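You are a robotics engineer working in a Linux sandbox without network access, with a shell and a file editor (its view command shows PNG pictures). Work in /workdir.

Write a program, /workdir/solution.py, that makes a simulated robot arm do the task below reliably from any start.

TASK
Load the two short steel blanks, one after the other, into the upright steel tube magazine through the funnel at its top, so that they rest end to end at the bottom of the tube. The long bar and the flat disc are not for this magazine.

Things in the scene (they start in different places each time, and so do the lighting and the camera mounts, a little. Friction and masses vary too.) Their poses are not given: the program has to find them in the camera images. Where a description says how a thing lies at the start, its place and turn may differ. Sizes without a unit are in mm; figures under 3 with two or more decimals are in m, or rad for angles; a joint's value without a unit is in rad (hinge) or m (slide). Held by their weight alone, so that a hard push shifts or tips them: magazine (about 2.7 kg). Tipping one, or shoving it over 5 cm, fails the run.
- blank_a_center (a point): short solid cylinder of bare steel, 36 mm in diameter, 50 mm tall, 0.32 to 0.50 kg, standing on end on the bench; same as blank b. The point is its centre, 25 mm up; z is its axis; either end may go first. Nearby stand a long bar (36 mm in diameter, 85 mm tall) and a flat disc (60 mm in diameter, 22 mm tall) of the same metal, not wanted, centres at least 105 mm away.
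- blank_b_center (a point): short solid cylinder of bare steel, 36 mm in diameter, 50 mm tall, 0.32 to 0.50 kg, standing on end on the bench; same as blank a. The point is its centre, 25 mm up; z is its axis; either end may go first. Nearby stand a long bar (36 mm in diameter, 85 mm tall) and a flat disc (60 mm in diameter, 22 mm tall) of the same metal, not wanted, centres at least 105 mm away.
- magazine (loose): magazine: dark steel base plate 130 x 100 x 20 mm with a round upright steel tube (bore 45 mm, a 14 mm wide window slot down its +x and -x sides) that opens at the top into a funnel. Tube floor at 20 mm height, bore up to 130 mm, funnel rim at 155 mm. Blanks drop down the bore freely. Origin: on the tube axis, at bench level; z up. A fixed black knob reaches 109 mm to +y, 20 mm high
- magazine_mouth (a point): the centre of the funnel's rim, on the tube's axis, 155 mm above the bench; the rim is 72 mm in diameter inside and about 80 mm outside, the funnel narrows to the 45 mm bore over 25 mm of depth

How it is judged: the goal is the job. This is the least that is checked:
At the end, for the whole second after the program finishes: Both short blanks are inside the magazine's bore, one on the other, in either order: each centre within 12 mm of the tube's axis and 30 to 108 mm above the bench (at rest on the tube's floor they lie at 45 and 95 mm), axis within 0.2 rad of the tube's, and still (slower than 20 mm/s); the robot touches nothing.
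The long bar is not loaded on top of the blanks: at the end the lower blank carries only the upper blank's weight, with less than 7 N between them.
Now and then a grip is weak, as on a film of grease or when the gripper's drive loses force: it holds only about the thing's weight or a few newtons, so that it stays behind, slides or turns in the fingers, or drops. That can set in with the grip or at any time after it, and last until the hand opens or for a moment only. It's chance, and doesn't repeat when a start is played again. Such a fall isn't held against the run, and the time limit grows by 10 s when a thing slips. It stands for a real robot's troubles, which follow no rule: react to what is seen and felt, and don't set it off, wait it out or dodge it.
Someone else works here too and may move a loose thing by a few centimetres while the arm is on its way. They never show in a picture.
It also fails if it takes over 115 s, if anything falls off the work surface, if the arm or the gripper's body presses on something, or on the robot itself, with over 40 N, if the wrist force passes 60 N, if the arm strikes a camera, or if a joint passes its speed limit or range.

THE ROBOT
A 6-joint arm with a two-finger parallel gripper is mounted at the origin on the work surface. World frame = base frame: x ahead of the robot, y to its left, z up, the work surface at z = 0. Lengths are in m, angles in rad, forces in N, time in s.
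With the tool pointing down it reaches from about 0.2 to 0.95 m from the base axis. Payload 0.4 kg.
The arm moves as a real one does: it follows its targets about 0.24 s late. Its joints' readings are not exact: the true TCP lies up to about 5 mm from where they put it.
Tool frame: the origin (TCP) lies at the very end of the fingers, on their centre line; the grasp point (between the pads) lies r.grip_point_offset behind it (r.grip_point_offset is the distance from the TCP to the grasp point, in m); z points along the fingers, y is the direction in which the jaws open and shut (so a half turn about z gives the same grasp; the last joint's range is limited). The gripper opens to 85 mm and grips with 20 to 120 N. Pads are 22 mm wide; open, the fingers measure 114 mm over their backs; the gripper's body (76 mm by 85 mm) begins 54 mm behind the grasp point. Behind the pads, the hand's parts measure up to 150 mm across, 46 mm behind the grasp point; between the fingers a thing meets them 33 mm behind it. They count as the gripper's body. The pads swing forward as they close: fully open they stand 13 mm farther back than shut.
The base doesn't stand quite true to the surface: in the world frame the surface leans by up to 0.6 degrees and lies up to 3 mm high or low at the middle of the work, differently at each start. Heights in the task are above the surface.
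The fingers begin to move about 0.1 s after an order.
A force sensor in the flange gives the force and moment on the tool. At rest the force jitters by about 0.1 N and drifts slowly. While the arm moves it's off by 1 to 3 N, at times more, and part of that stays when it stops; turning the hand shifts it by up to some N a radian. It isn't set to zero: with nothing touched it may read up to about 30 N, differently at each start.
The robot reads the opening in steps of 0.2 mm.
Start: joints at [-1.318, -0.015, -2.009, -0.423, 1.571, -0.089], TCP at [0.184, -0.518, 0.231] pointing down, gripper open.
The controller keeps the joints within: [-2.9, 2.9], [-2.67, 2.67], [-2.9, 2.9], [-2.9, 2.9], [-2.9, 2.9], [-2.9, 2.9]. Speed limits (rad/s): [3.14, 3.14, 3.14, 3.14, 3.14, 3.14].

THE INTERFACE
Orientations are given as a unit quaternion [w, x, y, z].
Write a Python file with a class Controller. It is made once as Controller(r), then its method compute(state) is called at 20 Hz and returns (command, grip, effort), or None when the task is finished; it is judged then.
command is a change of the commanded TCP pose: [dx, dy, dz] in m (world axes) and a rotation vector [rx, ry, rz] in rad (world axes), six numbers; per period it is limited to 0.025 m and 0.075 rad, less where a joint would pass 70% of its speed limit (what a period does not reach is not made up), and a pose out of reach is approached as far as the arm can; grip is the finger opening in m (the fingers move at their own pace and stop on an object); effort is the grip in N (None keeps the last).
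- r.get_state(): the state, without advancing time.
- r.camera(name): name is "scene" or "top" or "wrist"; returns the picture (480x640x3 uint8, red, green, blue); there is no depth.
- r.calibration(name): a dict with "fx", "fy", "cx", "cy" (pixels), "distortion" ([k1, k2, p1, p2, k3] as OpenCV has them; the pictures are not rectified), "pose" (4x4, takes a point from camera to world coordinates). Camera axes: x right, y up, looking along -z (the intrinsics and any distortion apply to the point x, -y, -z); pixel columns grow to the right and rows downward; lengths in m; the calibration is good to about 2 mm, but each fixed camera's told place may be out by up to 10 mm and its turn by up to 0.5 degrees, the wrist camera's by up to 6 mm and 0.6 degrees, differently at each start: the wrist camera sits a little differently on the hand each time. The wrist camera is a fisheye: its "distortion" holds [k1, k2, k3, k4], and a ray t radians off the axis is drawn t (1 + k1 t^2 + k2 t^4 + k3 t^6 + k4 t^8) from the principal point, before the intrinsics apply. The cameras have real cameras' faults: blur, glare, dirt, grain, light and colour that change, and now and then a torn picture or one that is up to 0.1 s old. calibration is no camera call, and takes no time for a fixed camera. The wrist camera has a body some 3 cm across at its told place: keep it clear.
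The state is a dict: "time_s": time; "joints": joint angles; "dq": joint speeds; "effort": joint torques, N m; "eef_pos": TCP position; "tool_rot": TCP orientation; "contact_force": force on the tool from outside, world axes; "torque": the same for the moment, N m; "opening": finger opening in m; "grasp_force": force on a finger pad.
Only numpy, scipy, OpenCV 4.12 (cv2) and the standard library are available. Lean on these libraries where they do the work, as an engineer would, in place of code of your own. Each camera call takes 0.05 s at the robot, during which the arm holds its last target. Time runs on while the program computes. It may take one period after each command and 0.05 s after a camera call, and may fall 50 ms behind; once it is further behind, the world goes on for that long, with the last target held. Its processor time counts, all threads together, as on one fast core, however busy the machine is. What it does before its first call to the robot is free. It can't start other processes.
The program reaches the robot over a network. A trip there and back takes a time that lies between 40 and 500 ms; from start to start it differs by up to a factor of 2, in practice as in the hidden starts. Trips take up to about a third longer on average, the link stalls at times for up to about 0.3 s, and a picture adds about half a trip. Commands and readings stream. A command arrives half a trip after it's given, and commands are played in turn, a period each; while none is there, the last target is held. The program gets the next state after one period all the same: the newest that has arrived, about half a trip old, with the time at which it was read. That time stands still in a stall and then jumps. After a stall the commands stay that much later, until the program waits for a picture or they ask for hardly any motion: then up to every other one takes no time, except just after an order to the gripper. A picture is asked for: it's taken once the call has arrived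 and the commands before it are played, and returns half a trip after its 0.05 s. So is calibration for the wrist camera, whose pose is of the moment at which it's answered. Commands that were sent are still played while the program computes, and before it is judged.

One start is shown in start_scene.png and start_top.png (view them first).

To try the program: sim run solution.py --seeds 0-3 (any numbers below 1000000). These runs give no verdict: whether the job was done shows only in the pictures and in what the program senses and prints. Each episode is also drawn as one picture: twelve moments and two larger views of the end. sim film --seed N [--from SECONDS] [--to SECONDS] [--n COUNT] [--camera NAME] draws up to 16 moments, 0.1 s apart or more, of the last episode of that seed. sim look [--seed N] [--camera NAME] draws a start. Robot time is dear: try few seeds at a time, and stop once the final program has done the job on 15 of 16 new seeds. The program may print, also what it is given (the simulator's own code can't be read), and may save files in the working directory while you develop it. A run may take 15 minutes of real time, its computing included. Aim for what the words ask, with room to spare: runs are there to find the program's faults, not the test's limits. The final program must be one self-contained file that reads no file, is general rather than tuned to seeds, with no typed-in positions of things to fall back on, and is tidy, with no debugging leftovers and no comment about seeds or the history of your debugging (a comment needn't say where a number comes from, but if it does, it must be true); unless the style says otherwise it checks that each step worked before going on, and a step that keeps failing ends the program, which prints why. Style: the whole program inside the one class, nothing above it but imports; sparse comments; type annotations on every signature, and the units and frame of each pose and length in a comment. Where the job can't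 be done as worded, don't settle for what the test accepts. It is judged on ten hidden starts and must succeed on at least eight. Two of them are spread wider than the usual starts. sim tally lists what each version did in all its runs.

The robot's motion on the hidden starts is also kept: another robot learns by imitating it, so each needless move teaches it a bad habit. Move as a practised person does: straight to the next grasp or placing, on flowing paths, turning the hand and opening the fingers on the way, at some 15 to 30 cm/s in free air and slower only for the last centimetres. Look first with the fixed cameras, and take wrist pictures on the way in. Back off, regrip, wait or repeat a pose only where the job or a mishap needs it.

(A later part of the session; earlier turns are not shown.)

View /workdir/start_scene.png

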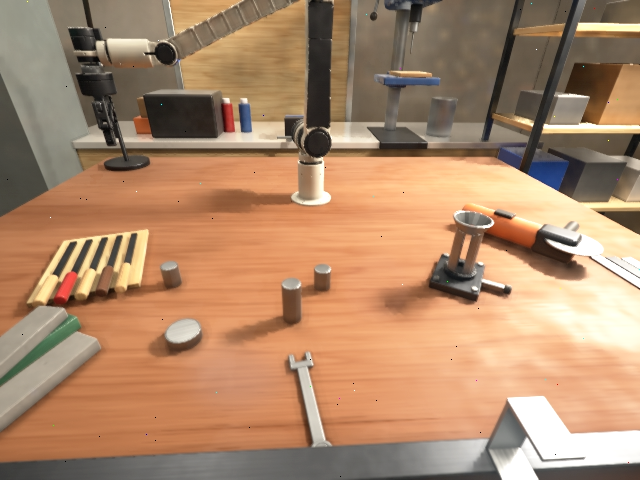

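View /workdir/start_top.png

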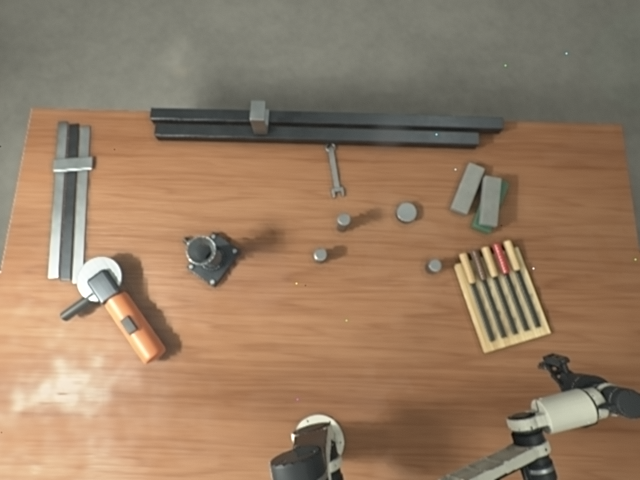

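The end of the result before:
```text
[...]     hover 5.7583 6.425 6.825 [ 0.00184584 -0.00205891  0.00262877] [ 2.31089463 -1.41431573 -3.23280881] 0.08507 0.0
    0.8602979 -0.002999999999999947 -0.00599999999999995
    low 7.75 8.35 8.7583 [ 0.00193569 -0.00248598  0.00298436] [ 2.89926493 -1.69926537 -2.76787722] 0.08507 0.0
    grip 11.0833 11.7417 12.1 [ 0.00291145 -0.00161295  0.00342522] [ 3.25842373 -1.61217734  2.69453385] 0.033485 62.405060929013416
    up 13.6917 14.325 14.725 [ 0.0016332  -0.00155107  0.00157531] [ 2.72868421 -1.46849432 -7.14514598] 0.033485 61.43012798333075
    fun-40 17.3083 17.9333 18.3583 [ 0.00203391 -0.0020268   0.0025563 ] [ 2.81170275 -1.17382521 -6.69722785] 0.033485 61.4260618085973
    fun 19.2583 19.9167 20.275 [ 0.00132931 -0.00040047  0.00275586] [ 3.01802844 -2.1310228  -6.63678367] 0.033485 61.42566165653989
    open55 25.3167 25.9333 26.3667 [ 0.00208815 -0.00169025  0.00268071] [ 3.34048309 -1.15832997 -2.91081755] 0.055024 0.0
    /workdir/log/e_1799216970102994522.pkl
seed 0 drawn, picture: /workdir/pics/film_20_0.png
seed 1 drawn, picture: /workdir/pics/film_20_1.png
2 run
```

```bash
cd /workdir; cat > show.py <<'E'
import pickle,glob,cv2,numpy as np
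fs=sorted(glob.glob('log/e_*.pkl'))
for k,f in enumerate(fs):
    log,pics=pickle.load(open(f,'rb'))
    ims=[cv2.resize(p[1][130:400,200:480,::-1],None,fx=1.6,fy=1.6,interpolation=cv2.INTER_CUBIC) for p in pics]
    cv2.imwrite(f'w{k}.png',np.vstack([np.hstack(ims[:4]),np.hstack(ims[4:8])]))
    from scipy.spatial.transform import Rotation as R
    np.set_printoptions(precision=4,suppress=True,linewidth=200)
    for tag,im,st,cal,st2 in pics:
        Rm=R.from_quat(st2['tool_rot'],scalar_first=True); T=cal['pose']
        print(tag,Rm.inv().apply(T[:3,3]-st2['eef_pos']),(Rm.inv()*R.from_matrix(T[:3,:3])).as_euler('xyz',degrees=True),Rm.as_euler('xyz',degrees=True),st2['joints'])
for st,p,q,g in log[::2]: print('%.2f'%st['time_s'],p,st['eef_pos']-p,st['contact_force'].round(1),g,'%.4f %.0f'%(st['opening'],st['grasp_force']))
E
python3 show.py
```

View /workdir/w0.png

View /workdir/w1.png

View /workdir/pics/film_20_0.png

```text
start [ 0.0756 -0.0159 -0.1433] [162.6853  -0.0572  90.087 ] [179.879    0.4355 -70.513 ] [-1.3199 -0.0151 -2.0122 -0.4189  1.568  -0.0892]
hover [ 0.0756 -0.0159 -0.1433] [162.685   -0.0575  90.0884] [-179.9772   -0.4033    0.0989] [-0.3353  0.0122 -2.2908 -0.7387  1.5735 -0.337 ]
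low [ 0.0756 -0.0159 -0.1433] [162.6851  -0.057   90.0891] [-179.8806   -0.4424    0.0744] [-0.3494  0.1162 -2.3299 -0.8819  1.5754 -0.3507]
grip [ 0.0756 -0.0159 -0.1433] [162.6836  -0.0573  90.0853] [-179.9551   -0.6232    0.1464] [-0.3482  0.2465 -2.3503 -1.036   1.5753 -0.3507]
up [ 0.0756 -0.0159 -0.1433] [162.6853  -0.059   90.0853] [-179.8758   -0.4249    0.096 ] [-0.349  -0.1745 -2.1519 -0.4129  1.5754 -0.3507]
fun-40 [ 0.0756 -0.0159 -0.1434] [162.6872  -0.0593  90.0863] [-179.88     -0.4336    0.0925] [ 0.3848  0.0035 -1.9903 -0.4308  1.5699  0.3831]
fun [ 0.0756 -0.0159 -0.1433] [162.6854  -0.0584  90.084 ] [-179.798    -0.4085    0.1494] [ 0.3604  0.1124 -1.9267 -0.4763  1.5716  0.3578]
open55 [ 0.0756 -0.0159 -0.1433] [162.6867  -0.0562  90.0847] [-179.8819   -0.4475    0.0961] [-0.349   0.2411 -2.3502 -1.0272  1.5754 -0.3507]
start [ 0.0756 -0.0159 -0.1433] [162.6826  -0.0586  90.087 ] [-179.9744    0.4195  -70.3906] [-1.3178 -0.0151 -2.0122 -0.4189  1.5706 -0.0892]
hover [ 0.0756 -0.0159 -0.1433] [162.683   -0.0588  90.0849] [179.9689  -0.4329  -0.0333] [-0.4722  0.4275 -1.7649 -0.6286  1.5737 -0.4716]
low [ 0.0756 -0.0159 -0.1433] [162.683   -0.0593  90.0848] [179.9659  -0.436   -0.0287] [-0.4741  0.4964 -1.7931 -0.7257  1.5737 -0.4736]
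grip [ 0.0756 -0.0159 -0.1433] [162.6833  -0.0601  90.0877] [179.9331  -0.58    -0.293 ] [-0.474   0.5785 -1.8083 -0.8256  1.5743 -0.4688]
up [ 0.0756 -0.0159 -0.1433] [162.6842  -0.0595  90.0857] [179.9822  -0.3994  -0.03  ] [-0.4741  0.2961 -1.6524 -0.3841  1.5737 -0.4736]
fun-40 [ 0.0756 -0.0159 -0.1433] [162.6864  -0.059   90.0853] [179.9708  -0.4221  -0.0327] [ 0.3682  0.2655 -1.6913 -0.3927  1.5677  0.3688]
fun [ 0.0756 -0.0158 -0.1433] [162.6905  -0.0488  90.0937] [-179.9793   -0.4073    0.0152] [ 0.3486  0.3671 -1.6077 -0.4108  1.5687  0.3483]
open55 [ 0.0756 -0.0159 -0.1433] [162.6828  -0.0595  90.0877] [179.9576  -0.4488  -0.0292] [-0.4742  0.5751 -1.8081 -0.8197  1.5737 -0.4737]
0.00 [ 0.1843 -0.5158  0.2286] [-0.0003 -0.0002  0.0001] [  4.3   7.8 -13. ] 0.085 0.0854 0
1.78 [ 0.187  -0.5143  0.228 ] [-0.003  -0.0017  0.0007] [  4.1   7.7 -13.1] 0.085 0.0854 0
1.85 [ 0.1922 -0.5114  0.2267] [-0.0082 -0.0046  0.002 ] [  4.5   8.  -13.1] 0.085 0.0854 0
1.98 [ 0.1997 -0.5071  0.2249] [-0.0158 -0.0089  0.0039] [  4.4   7.6 -13.1] 0.085 0.0854 0
2.07 [ 0.2094 -0.5016  0.2225] [-0.0255 -0.0144  0.0062] [  4.5   7.6 -13.2] 0.085 0.0851 0
2.18 [ 0.2211 -0.495   0.2197] [-0.0369 -0.021   0.0092] [  4.2   8.  -13.3] 0.085 0.0851 0
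2.25 [ 0.2346 -0.4874  0.2164] [-0.05   -0.0289  0.0129] [  3.4   8.  -13.2] 0.085 0.0851 0
2.36 [ 0.2497 -0.4789  0.2127] [-0.0612 -0.0366  0.0174] [  3.4   7.8 -13.8] 0.085 0.0851 0
2.47 [ 0.2662 -0.4696  0.2087] [-0.0715 -0.043   0.0205] [  3.4   7.9 -13.2] 0.085 0.0851 0
2.58 [ 0.284  -0.4595  0.2043] [-0.0811 -0.0485  0.0227] [  3.    7.4 -12.8] 0.085 0.0851 0
2.64 [ 0.3028 -0.4489  0.1998] [-0.0937 -0.0556  0.0257] [  3.4   7.7 -13.2] 0.085 0.0851 0
2.77 [ 0.3226 -0.4377  0.1949] [-0.0993 -0.0589  0.0271] [  3.2   8.8 -14. ] 0.085 0.0851 0
2.88 [ 0.343  -0.4261  0.1899] [-0.1053 -0.0623  0.0292] [  2.9   7.7 -13.5] 0.085 0.0851 0
2.93 [ 0.3641 -0.4143  0.1848] [-0.1176 -0.0694  0.0329] [  2.8   8.5 -12.9] 0.085 0.0851 0
3.08 [ 0.3854 -0.4022  0.1796] [-0.1146 -0.0679  0.0328] [  2.2   8.6 -12.9] 0.085 0.0851 0
3.15 [ 0.407  -0.39    0.1744] [-0.1245 -0.0736  0.0352] [  1.8   8.1 -13.8] 0.085 0.0851 0
3.28 [ 0.4285 -0.3778  0.1691] [-0.1212 -0.0718  0.0345] [  1.3   7.6 -13.5] 0.085 0.0851 0
3.37 [ 0.4499 -0.3658  0.1639] [-0.1262 -0.0748  0.0357] [  0.6   6.6 -13.4] 0.085 0.0851 0
3.48 [ 0.4709 -0.3539  0.1588] [-0.1256 -0.0736  0.0345] [  0.4   7.5 -13.5] 0.085 0.0851 0
3.59 [ 0.4914 -0.3423  0.1538] [-0.1229 -0.0701  0.0316] [ -0.4   8.1 -13.7] 0.085 0.0851 0
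3.67 [ 0.5112 -0.3311  0.149 ] [-0.127  -0.0722  0.0326] [ -1.2   7.5 -13.2] 0.085 0.0851 0
3.77 [ 0.53   -0.3205  0.1444] [-0.1248 -0.0708  0.0322] [ -0.8   6.4 -12.8] 0.085 0.0851 0
3.88 [ 0.5478 -0.3104  0.14  ] [-0.1178 -0.0667  0.0307] [ -0.5   6.6 -13.3] 0.085 0.0851 0
3.95 [ 0.5643 -0.3011  0.136 ] [-0.1202 -0.0678  0.0313] [ -1.7   7.1 -13.5] 0.085 0.0851 0
4.08 [ 0.5794 -0.2926  0.1323] [-0.107  -0.0598  0.0283] [ -1.7   5.7 -13.2] 0.085 0.0851 0
4.17 [ 0.5929 -0.285   0.1291] [-0.102  -0.0568  0.0272] [ -2.4   5.4 -13.2] 0.085 0.0851 0
4.28 [ 0.6045 -0.2784  0.1262] [-0.0926 -0.0513  0.0249] [ -2.9   5.9 -13.5] 0.085 0.0851 0
4.38 [ 0.6142 -0.2729  0.1238] [-0.0853 -0.0469  0.0231] [ -3.5   6.6 -12.9] 0.085 0.0851 0
4.48 [ 0.6218 -0.2687  0.122 ] [-0.0738 -0.0406  0.0204] [ -3.7   6.3 -13.4] 0.085 0.0851 0
4.56 [ 0.627  -0.2657  0.1207] [-0.0665 -0.0375  0.0189] [ -3.    6.1 -14. ] 0.085 0.0851 0
4.68 [ 0.6297 -0.2642  0.1201] [-0.0504 -0.0297  0.0152] [ -4.    3.7 -12.9] 0.085 0.0851 0
4.78 [ 0.63  -0.264  0.12 ] [-0.0386 -0.0237  0.0122] [ -4.3   4.  -13. ] 0.085 0.0851 0
4.88 [ 0.63  -0.264  0.12 ] [-0.0263 -0.0171  0.0092] [ -3.7   4.4 -13. ] 0.085 0.0851 0
4.98 [ 0.63  -0.264  0.12 ] [-0.0169 -0.012   0.0069] [ -3.5   4.  -12.9] 0.085 0.0851 0
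5.05 [ 0.63  -0.264  0.12 ] [-0.0117 -0.0093  0.0057] [ -4.1   4.1 -13.5] 0.085 0.0851 0
5.17 [ 0.63   -0.264   0.1187] [-0.0049 -0.0055  0.0054] [ -4.9   3.5 -13.2] 0.085 0.0851 0
5.99 [ 0.6298 -0.2642  0.1103] [ 0.0006 -0.002   0.0123] [ -4.3   4.1 -13.6] 0.085 0.0851 0
6.10 [ 0.6295 -0.2645  0.0975] [ 0.0009 -0.0017  0.0251] [ -4.3   4.1 -13.4] 0.085 0.0851 0
6.20 [ 0.6292 -0.2648  0.0847] [ 0.0012 -0.0014  0.0379] [ -4.3   4.  -13.4] 0.085 0.0851 0
6.29 [ 0.629  -0.265   0.0763] [ 0.0013 -0.0012  0.0463] [ -4.4   3.8 -13.4] 0.085 0.0851 0
6.40 [ 0.629 -0.265  0.075] [ 0.0015 -0.0012  0.0462] [ -4.5   3.9 -13.2] 0.085 0.0851 0
6.50 [ 0.629 -0.265  0.075] [ 0.0031 -0.002   0.0429] [ -4.8   3.9 -12.3] 0.085 0.0851 0
6.59 [ 0.629 -0.265  0.075] [ 0.0029 -0.0019  0.0347] [ -4.4   3.9 -13.1] 0.085 0.0851 0
6.70 [ 0.629 -0.265  0.075] [ 0.002  -0.0015  0.0228] [ -3.2   4.3 -12.9] 0.085 0.0851 0
6.78 [ 0.629  -0.265   0.0743] [ 0.0013 -0.0012  0.0152] [ -4.8   3.8 -13.3] 0.085 0.0851 0
7.58 [ 0.629  -0.265   0.0695] [ 0.0004 -0.0022  0.0082] [ -3.6   4.3 -13.2] 0.085 0.0851 0
7.67 [ 0.629  -0.265   0.0613] [ 0.0004 -0.0022  0.0163] [ -3.7   4.4 -13.2] 0.085 0.0851 0
7.78 [ 0.629  -0.265   0.0515] [ 0.0004 -0.0023  0.0261] [ -3.6   4.5 -13.6] 0.085 0.0851 0
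7.88 [ 0.629  -0.265   0.0417] [ 0.0004 -0.0022  0.0359] [ -3.6   4.6 -13.4] 0.085 0.0851 0
7.94 [ 0.629  -0.265   0.0335] [ 0.0005 -0.0023  0.0438] [ -3.7   4.4 -13.1] 0.085 0.0851 0
8.04 [ 0.629  -0.265   0.0287] [ 0.0006 -0.0023  0.0467] [ -3.8   4.7 -12.8] 0.085 0.0851 0
8.17 [ 0.629 -0.265  0.028] [ 0.0005 -0.0023  0.041 ] [ -4.7   4.1 -12.7] 0.085 0.0851 0
8.28 [ 0.629 -0.265  0.028] [ 0.0004 -0.0022  0.0326] [ -4.    4.3 -12.6] 0.085 0.0851 0
8.38 [ 0.629 -0.265  0.028] [ 0.0004 -0.0022  0.0238] [ -4.7   3.7 -13.3] 0.085 0.0851 0
8.49 [ 0.629 -0.265  0.028] [ 0.0002 -0.0021  0.0142] [ -4.1   4.4 -13. ] 0.0 0.0851 0
8.58 [ 0.629 -0.265  0.028] [ 0.0001 -0.0021  0.0087] [ -4.2   4.2 -13.8] 0.0 0.0851 0
8.67 [ 0.629 -0.265  0.028] [ 0.0002 -0.0021  0.0058] [ -4.6   4.  -13.5] 0.0 0.0851 0
8.78 [ 0.629 -0.265  0.028] [ 0.0004 -0.0022  0.004 ] [ -3.8   4.3 -13.1] 0.0 0.0851 0
8.88 [ 0.629 -0.265  0.028] [ 0.0005 -0.0023  0.0034] [ -4.3   4.5 -13.1] 0.0 0.0845 0
8.96 [ 0.629 -0.265  0.028] [ 0.0005 -0.0023  0.0031] [ -4.3   4.1 -12.9] 0.0 0.0751 0
9.08 [ 0.629 -0.265  0.028] [ 0.0005 -0.0023  0.0029] [ -4.8   3.9 -12.9] 0.0 0.0574 0
9.15 [ 0.629 -0.265  0.028] [ 0.0004 -0.0022  0.0028] [ -4.4   4.  -13. ] 0.0 0.0472 0
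9.28 [ 0.629 -0.265  0.028] [ 0.001  -0.0023  0.0033] [ -4.3   4.9 -10.4] 0.0 0.0335 63
9.36 [ 0.629 -0.265  0.028] [ 0.001  -0.0023  0.0032] [ -4.    4.6 -10. ] 0.0 0.0335 63
9.45 [ 0.629 -0.265  0.028] [ 0.0011 -0.0023  0.0033] [ -4.1   4.4 -10. ] 0.0 0.0335 63
9.57 [ 0.629 -0.265  0.028] [ 0.001  -0.0023  0.0033] [ -4.1   4.2 -10.1] 0.0 0.0335 63
9.68 [ 0.629 -0.265  0.028] [ 0.001  -0.0023  0.0033] [ -4.1   4.1 -10. ] 0.0 0.0335 63
10.53 [ 0.629 -0.265  0.032] [ 0.001  -0.0023 -0.0007] [-4.5  4.1 -8.9] 0.0 0.0335 63
10.62 [ 0.629 -0.265  0.043] [ 0.0011 -0.0023 -0.0117] [-4.7  4.2 -8.5] 0.0 0.0335 63
10.71 [ 0.629  -0.265   0.0596] [ 0.001  -0.0023 -0.0283] [-4.6  4.2 -8.6] 0.0 0.0335 63
10.82 [ 0.629  -0.265   0.0804] [ 0.001  -0.0023 -0.0491] [-4.6  4.1 -8.5] 0.0 0.0335 63
10.93 [ 0.629 -0.265  0.104] [ 0.0011 -0.0023 -0.0727] [-4.5  4.1 -8.8] 0.0 0.0335 63
11.03 [ 0.629 -0.265  0.129] [-0.0005 -0.0017 -0.0977] [ -3.2   3.4 -15.8] 0.0 0.0335 62
11.12 [ 0.629 -0.265  0.154] [-0.0029 -0.0006 -0.1188] [ -4.4   3.9 -19.7] 0.0 0.0335 62
11.18 [ 0.629  -0.265   0.1776] [-0.0033 -0.0004 -0.1368] [ -4.8   4.2 -19. ] 0.0 0.0335 62
11.31 [ 0.629  -0.265   0.1984] [-0.0031 -0.0005 -0.1358] [ -4.1   3.8 -18.8] 0.0 0.0335 62
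11.42 [ 0.629 -0.265  0.215] [-0.0025 -0.0008 -0.13  ] [ -4.2   3.1 -19.7] 0.0 0.0335 62
11.53 [ 0.629 -0.265  0.226] [-0.002  -0.001  -0.1162] [ -4.5   4.3 -19. ] 0.0 0.0335 62
11.62 [ 0.629 -0.265  0.23 ] [-0.0017 -0.0012 -0.0983] [ -4.6   3.8 -18.2] 0.0 0.0335 62
11.70 [ 0.629 -0.265  0.23 ] [-0.0014 -0.0014 -0.0788] [ -4.3   3.8 -18.1] 0.0 0.0335 62
11.83 [ 0.629 -0.265  0.23 ] [-0.0013 -0.0014 -0.0505] [ -4.6   3.7 -18.4] 0.0 0.0335 62
11.92 [ 0.629 -0.265  0.23 ] [-0.0012 -0.0014 -0.035 ] [ -3.3   4.3 -17.3] 0.0 0.0335 62
12.02 [ 0.629 -0.265  0.23 ] [-0.0012 -0.0014 -0.0205] [ -4.5   3.2 -18.5] 0.0 0.0335 62
12.89 [ 0.6289 -0.2635  0.23  ] [ 0.0004 -0.0037  0.0024] [ -3.9   4.4 -18.4] 0.0 0.0335 62
12.97 [ 0.6288 -0.2592  0.23  ] [ 0.0005 -0.0081  0.0025] [ -3.8   4.2 -18.3] 0.0 0.0335 62
13.08 [ 0.6285 -0.2521  0.23  ] [ 0.0008 -0.0151  0.0025] [ -3.7   4.3 -18.2] 0.0 0.0335 62
13.18 [ 0.6281 -0.2426  0.23  ] [ 0.0012 -0.0247  0.0026] [ -3.8   4.4 -18.4] 0.0 0.0335 62
13.26 [ 0.6276 -0.2308  0.23  ] [ 0.0017 -0.0365  0.0026] [ -3.8   4.2 -18.6] 0.0 0.0335 62
13.38 [ 0.627  -0.2168  0.23  ] [ 0.0023 -0.0504  0.0032] [ -4.2   4.3 -18.7] 0.0 0.0335 62
13.49 [ 0.6263 -0.2009  0.23  ] [ 0.0027 -0.0662  0.005 ] [ -4.7   4.  -18.1] 0.0 0.0335 62
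13.57 [ 0.6256 -0.1833  0.23  ] [ 0.0029 -0.0803  0.005 ] [ -3.9   2.8 -18.3] 0.0 0.0335 62
13.65 [ 0.6248 -0.164   0.23  ] [ 0.0036 -0.0932  0.0042] [ -4.7   3.5 -18.8] 0.0 0.0335 62
13.78 [ 0.6239 -0.1434  0.23  ] [ 0.0043 -0.0998  0.0033] [ -4.2   3.7 -17.7] 0.0 0.0335 62
13.88 [ 0.623  -0.1216  0.23  ] [ 0.0049 -0.1101  0.003 ] [ -4.5   4.4 -18.2] 0.0 0.0335 62
13.98 [ 0.6221 -0.0988  0.23  ] [ 0.0055 -0.1173  0.0029] [ -4.3   3.8 -17.3] 0.0 0.0335 62
14.08 [ 0.6211 -0.0752  0.23  ] [ 0.0059 -0.1249  0.0028] [ -4.3   3.9 -17.1] 0.0 0.0335 62
14.19 [ 0.6201 -0.0509  0.23  ] [ 0.0062 -0.13    0.0028] [ -4.3   3.5 -18.3] 0.0 0.0335 62
14.28 [ 0.6191 -0.0261  0.23  ] [ 0.0066 -0.137   0.0028] [ -4.    3.4 -18. ] 0.0 0.0335 62
14.37 [ 0.618  -0.0011  0.23  ] [ 0.007  -0.1451  0.0028] [ -4.5   3.6 -18.1] 0.0 0.0335 62
14.47 [0.617  0.0241 0.23  ] [ 0.0072 -0.1487  0.0028] [ -3.7   3.8 -17.5] 0.0 0.0335 62
14.55 [0.6159 0.0491 0.23  ] [ 0.0076 -0.1549  0.0028] [ -4.    3.6 -18.3] 0.0 0.0335 62
14.68 [0.6149 0.0739 0.23  ] [ 0.0074 -0.1485  0.0028] [ -4.8   3.8 -18.3] 0.0 0.0335 62
14.78 [0.6139 0.0982 0.23  ] [ 0.0074 -0.1486  0.0028] [ -4.2   3.6 -17.5] 0.0 0.0335 62
14.86 [0.6129 0.1218 0.23  ] [ 0.0076 -0.1538  0.0028] [ -4.9   3.3 -18.4] 0.0 0.0335 62
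14.98 [0.612  0.1446 0.23  ] [ 0.0073 -0.1451  0.0029] [ -5.    4.  -18.7] 0.0 0.0335 62
15.07 [0.6111 0.1664 0.23  ] [ 0.0071 -0.1433  0.0029] [ -4.5   3.9 -17.5] 0.0 0.0335 62
15.18 [0.6102 0.187  0.23  ] [ 0.0065 -0.1375  0.0029] [ -3.7   4.3 -17.8] 0.0 0.0335 62
15.28 [0.6094 0.2063 0.23  ] [ 0.0049 -0.1319  0.0028] [ -3.8   3.8 -18.1] 0.0 0.0335 62
15.36 [0.6087 0.2239 0.23  ] [ 0.0039 -0.1295  0.0023] [ -4.2   3.3 -18.7] 0.0 0.0335 62
15.46 [0.608  0.2398 0.23  ] [ 0.0035 -0.1219  0.0025] [ -4.2   4.4 -17.6] 0.0 0.0335 62
15.57 [0.6074 0.2538 0.23  ] [ 0.003  -0.1094  0.0028] [ -4.2   3.1 -17.7] 0.0 0.0335 62
15.68 [0.6069 0.2656 0.23  ] [ 0.0024 -0.0997  0.0028] [ -3.5   4.  -18. ] 0.0 0.0335 62
15.78 [0.6065 0.2751 0.23  ] [ 0.0016 -0.0871  0.0028] [ -3.8   4.3 -18.3] 0.0 0.0335 62
15.88 [0.6062 0.2822 0.23  ] [ 0.0012 -0.0771  0.0028] [ -4.1   4.4 -18.3] 0.0 0.0335 62
15.98 [0.6061 0.2865 0.23  ] [ 0.0015 -0.0635  0.0029] [ -4.3   4.4 -18.2] 0.0 0.0335 62
16.07 [0.606 0.288 0.23 ] [ 0.0016 -0.0525  0.0028] [ -3.8   3.9 -18.1] 0.0 0.0335 62
16.16 [0.606 0.288 0.23 ] [ 0.0015 -0.0401  0.0027] [ -4.1   4.2 -18.3] 0.0 0.0335 62
16.25 [0.606 0.288 0.23 ] [ 0.0014 -0.0293  0.0026] [ -4.1   3.5 -17.9] 0.0 0.0335 62
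16.38 [0.606 0.288 0.23 ] [ 0.001  -0.0169  0.0025] [ -4.4   4.  -18.6] 0.0 0.0335 62
16.47 [0.606 0.288 0.23 ] [ 0.0008 -0.0112  0.0025] [ -4.1   4.  -18. ] 0.0 0.0335 62
17.33 [0.6102 0.288  0.2279] [-0.0038 -0.0022  0.0047] [ -4.1   3.6 -18.3] 0.0 0.0335 62
17.44 [0.6201 0.288  0.223 ] [-0.0137 -0.0022  0.0096] [ -4.1   3.4 -18.3] 0.0 0.0335 62
17.49 [0.6319 0.288  0.217 ] [-0.0255 -0.0022  0.0156] [ -4.1   3.3 -18.3] 0.0 0.0335 62
17.61 [0.6418 0.288  0.2121] [-0.0355 -0.0022  0.0205] [ -4.3   3.6 -18.3] 0.0 0.0335 62
17.73 [0.646 0.288 0.21 ] [-0.0387 -0.0018  0.0221] [ -5.    4.  -18.1] 0.0 0.0335 62
17.82 [0.646 0.288 0.21 ] [-0.0358 -0.0012  0.0201] [ -5.1   4.4 -17.5] 0.0 0.0335 62
17.92 [0.646 0.288 0.21 ] [-0.0292 -0.0011  0.0168] [ -4.7   4.8 -17.6] 0.0 0.0335 62
18.02 [0.646 0.288 0.21 ] [-0.0199 -0.0014  0.0124] [ -4.6   4.4 -18.2] 0.0 0.0335 62
18.13 [0.646 0.288 0.21 ] [-0.0101 -0.002   0.0073] [ -4.3   4.5 -18.5] 0.0 0.0335 62
18.94 [0.646  0.288  0.2121] [ 0.     -0.0014  0.0005] [ -3.9   3.7 -18.2] 0.0 0.0335 62
19.05 [0.646 0.288 0.217] [-0.0001 -0.0012 -0.0044] [ -3.7   3.5 -18.3] 0.0 0.0335 62
19.15 [0.646 0.288 0.223] [ 0.     -0.0015 -0.0104] [ -3.7   3.9 -18.2] 0.0 0.0335 62
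19.23 [0.646  0.288  0.2279] [-0.     -0.0013 -0.0154] [ -4.    4.5 -18. ] 0.0 0.0335 62
19.35 [0.646 0.288 0.23 ] [ 0.0004 -0.0016 -0.0171] [ -4.5   3.9 -18.9] 0.0 0.0335 62
19.44 [0.646  0.2865 0.23  ] [ 0.0008 -0.0001 -0.0161] [ -4.1   4.3 -18.5] 0.0 0.0335 62
19.53 [0.6458 0.2822 0.23  ] [ 0.0007  0.0039 -0.0149] [ -3.9   4.4 -18.7] 0.0 0.0335 62
19.64 [0.6456 0.2751 0.23  ] [ 0.0009  0.0108 -0.0098] [ -4.5   4.8 -18.3] 0.0 0.0335 62
19.74 [0.6453 0.2656 0.23  ] [ 0.0015  0.0204 -0.0041] [ -4.5   4.3 -18.2] 0.0 0.0335 62
19.85 [0.6449 0.2538 0.23  ] [ 0.0018  0.032  -0.0001] [ -4.5   4.2 -18.5] 0.0 0.0335 62
19.95 [0.6445 0.2398 0.23  ] [0.0021 0.0446 0.0015] [ -4.7   4.3 -18.5] 0.0 0.0335 62
20.06 [0.644  0.2239 0.23  ] [0.0036 0.0573 0.0044] [ -3.6   5.2 -18.3] 0.0 0.0335 62
20.15 [0.6435 0.2063 0.23  ] [0.004  0.0696 0.0051] [ -3.7   4.4 -17.5] 0.0 0.0335 62
20.23 [0.6429 0.187  0.23  ] [0.0037 0.0827 0.004 ] [ -4.9   4.8 -18.5] 0.0 0.0335 62
20.35 [0.6423 0.1664 0.23  ] [0.0036 0.0904 0.0031] [ -4.6   4.5 -18.4] 0.0 0.0335 62
20.42 [0.6416 0.1446 0.23  ] [0.004 0.104 0.003] [ -3.6   5.  -18.3] 0.0 0.0335 62
20.56 [0.6409 0.1218 0.23  ] [0.0041 0.1063 0.0029] [ -4.1   5.  -18.2] 0.0 0.0335 62
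20.62 [0.6402 0.0982 0.23  ] [0.0046 0.119  0.0028] [ -3.9   4.5 -18.9] 0.0 0.0335 62
20.75 [0.6394 0.0739 0.23  ] [0.0047 0.121  0.0028] [ -5.1   4.7 -18.5] 0.0 0.0335 62
20.84 [0.6387 0.0491 0.23  ] [0.005  0.1278 0.0028] [ -4.4   4.5 -18.2] 0.0 0.0335 62
20.93 [0.6379 0.0241 0.23  ] [0.0053 0.1355 0.0028] [ -5.    4.5 -19.1] 0.0 0.0335 62
21.02 [ 0.6371 -0.0011  0.23  ] [0.0054 0.1389 0.0028] [ -4.6   4.9 -18.1] 0.0 0.0335 62
21.15 [ 0.6363 -0.0261  0.23  ] [0.0054 0.1353 0.0028] [ -3.8   4.8 -17.7] 0.0 0.0335 62
21.25 [ 0.6356 -0.0509  0.23  ] [0.0055 0.1363 0.0029] [ -3.3   4.7 -17.9] 0.0 0.0335 62
21.34 [ 0.6348 -0.0752  0.23  ] [0.0055 0.1384 0.0029] [ -3.8   4.4 -17.8] 0.0 0.0335 62
21.44 [ 0.6341 -0.0988  0.23  ] [0.0055 0.1374 0.0029] [ -5.2   4.6 -17.9] 0.0 0.0335 62
21.55 [ 0.6334 -0.1216  0.23  ] [0.0054 0.1338 0.0029] [ -4.8   5.1 -18. ] 0.0 0.0335 62
21.62 [ 0.6327 -0.1434  0.23  ] [0.0055 0.138  0.0029] [ -3.7   4.5 -18.4] 0.0 0.0335 62
21.75 [ 0.6321 -0.164   0.23  ] [0.005  0.1296 0.0029] [ -3.7   6.2 -18.1] 0.0 0.0335 62
21.84 [ 0.6315 -0.1833  0.23  ] [0.004  0.1267 0.0029] [ -3.4   4.9 -18. ] 0.0 0.0335 62
21.94 [ 0.631  -0.2009  0.23  ] [0.0027 0.1207 0.0025] [ -3.9   5.4 -17.9] 0.0 0.0335 62
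22.05 [ 0.6305 -0.2168  0.23  ] [0.0024 0.1114 0.0027] [ -4.6   4.4 -17.7] 0.0 0.0335 62
22.12 [ 0.6301 -0.2308  0.23  ] [0.0024 0.1083 0.003 ] [ -3.9   4.  -18. ] 0.0 0.0335 62
22.15 [ 0.6297 -0.2426  0.23  ] [0.0026 0.1146 0.003 ] [ -4.1   4.8 -18.4] 0.0 0.0335 62
22.34 [ 0.6294 -0.2521  0.23  ] [0.0011 0.0831 0.003 ] [ -4.4   4.9 -18.3] 0.0 0.0335 62
22.43 [ 0.6292 -0.2592  0.23  ] [0.001 0.072 0.003] [ -3.9   5.  -18. ] 0.0 0.0335 62
22.55 [ 0.629  -0.2635  0.23  ] [0.0012 0.0616 0.0029] [ -4.4   3.5 -18.8] 0.0 0.0335 62
22.62 [ 0.629 -0.265  0.23 ] [0.0015 0.0576 0.0027] [ -4.6   4.4 -18.6] 0.0 0.0335 62
22.70 [ 0.629  -0.265   0.2261] [0.0022 0.0522 0.0065] [ -4.    4.7 -18.4] 0.0 0.0335 62
22.85 [ 0.629  -0.265   0.2152] [0.0025 0.0366 0.0174] [ -3.8   4.7 -18.5] 0.0 0.0335 62
22.93 [ 0.629  -0.265   0.1988] [0.0016 0.0258 0.0338] [ -5.    4.9 -18.2] 0.0 0.0335 62
23.02 [ 0.629  -0.265   0.1781] [0.001  0.0166 0.0544] [ -4.5   4.9 -18.3] 0.0 0.0335 62
23.13 [ 0.629  -0.265   0.1548] [-0.0002  0.0058  0.0778] [ -3.7   4.5 -18.3] 0.0 0.0335 62
23.25 [ 0.629 -0.265  0.13 ] [-0.      0.0009  0.1025] [ -4.4   4.2 -17.8] 0.0 0.0335 62
23.34 [ 0.629  -0.265   0.1052] [-0.0001 -0.0006  0.126 ] [ -4.3   4.7 -17.8] 0.0 0.0335 62
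23.45 [ 0.629  -0.265   0.0819] [ 0.0019 -0.0023  0.1466] [ -4.4   4.5 -16.3] 0.0 0.0335 62
23.55 [ 0.629  -0.265   0.0612] [ 0.0024 -0.0026  0.1574] [ -3.6   4.2 -16.7] 0.0 0.0335 62
23.65 [ 0.629  -0.265   0.0448] [ 0.0021 -0.002   0.1573] [ -5.    3.9 -17.5] 0.0 0.0335 62
23.74 [ 0.629  -0.265   0.0339] [ 0.0026 -0.0012  0.1506] [ -4.2   4.9 -17.6] 0.0 0.0335 62
23.81 [ 0.629 -0.265  0.03 ] [ 0.0031 -0.0004  0.1403] [ -3.2   5.  -17.5] 0.0 0.0335 62
23.93 [ 0.629 -0.265  0.03 ] [ 0.0033 -0.0005  0.1114] [ -3.4   4.5 -18.1] 0.0 0.0335 62
24.05 [ 0.629 -0.265  0.03 ] [ 0.003  -0.001   0.0836] [ -4.8   4.7 -18.9] 0.0 0.0335 62
24.06 [ 0.629 -0.265  0.03 ] [ 0.003  -0.001   0.0817] [ -4.9   4.  -18.8] 0.0 0.0335 62
24.06 [ 0.629 -0.265  0.03 ] [ 0.003  -0.001   0.0817] [ -4.9   4.  -18.8] 0.055 0.0335 62
24.35 [ 0.629 -0.265  0.03 ] [0.0026 0.0001 0.0246] [ -3.8   4.2 -18.2] 0.055 0.0335 62
24.45 [ 0.629 -0.265  0.03 ] [ 0.0021 -0.      0.0136] [ -5.    3.9 -19. ] 0.055 0.0335 62
24.56 [ 0.629 -0.265  0.03 ] [ 0.0016 -0.0008  0.0077] [ -4.2   4.9 -17.8] 0.055 0.0335 62
24.65 [ 0.629 -0.265  0.03 ] [ 0.0013 -0.0016  0.0054] [ -5.7   4.9 -15.9] 0.055 0.0360 1
24.72 [ 0.629 -0.265  0.03 ] [ 0.0022 -0.0025  0.0063] [ -4.8   4.1 -12.6] 0.055 0.0456 0
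24.85 [ 0.629 -0.265  0.03 ] [ 0.0019 -0.0028  0.0054] [ -4.5   4.3 -13.4] 0.055 0.0550 0
```

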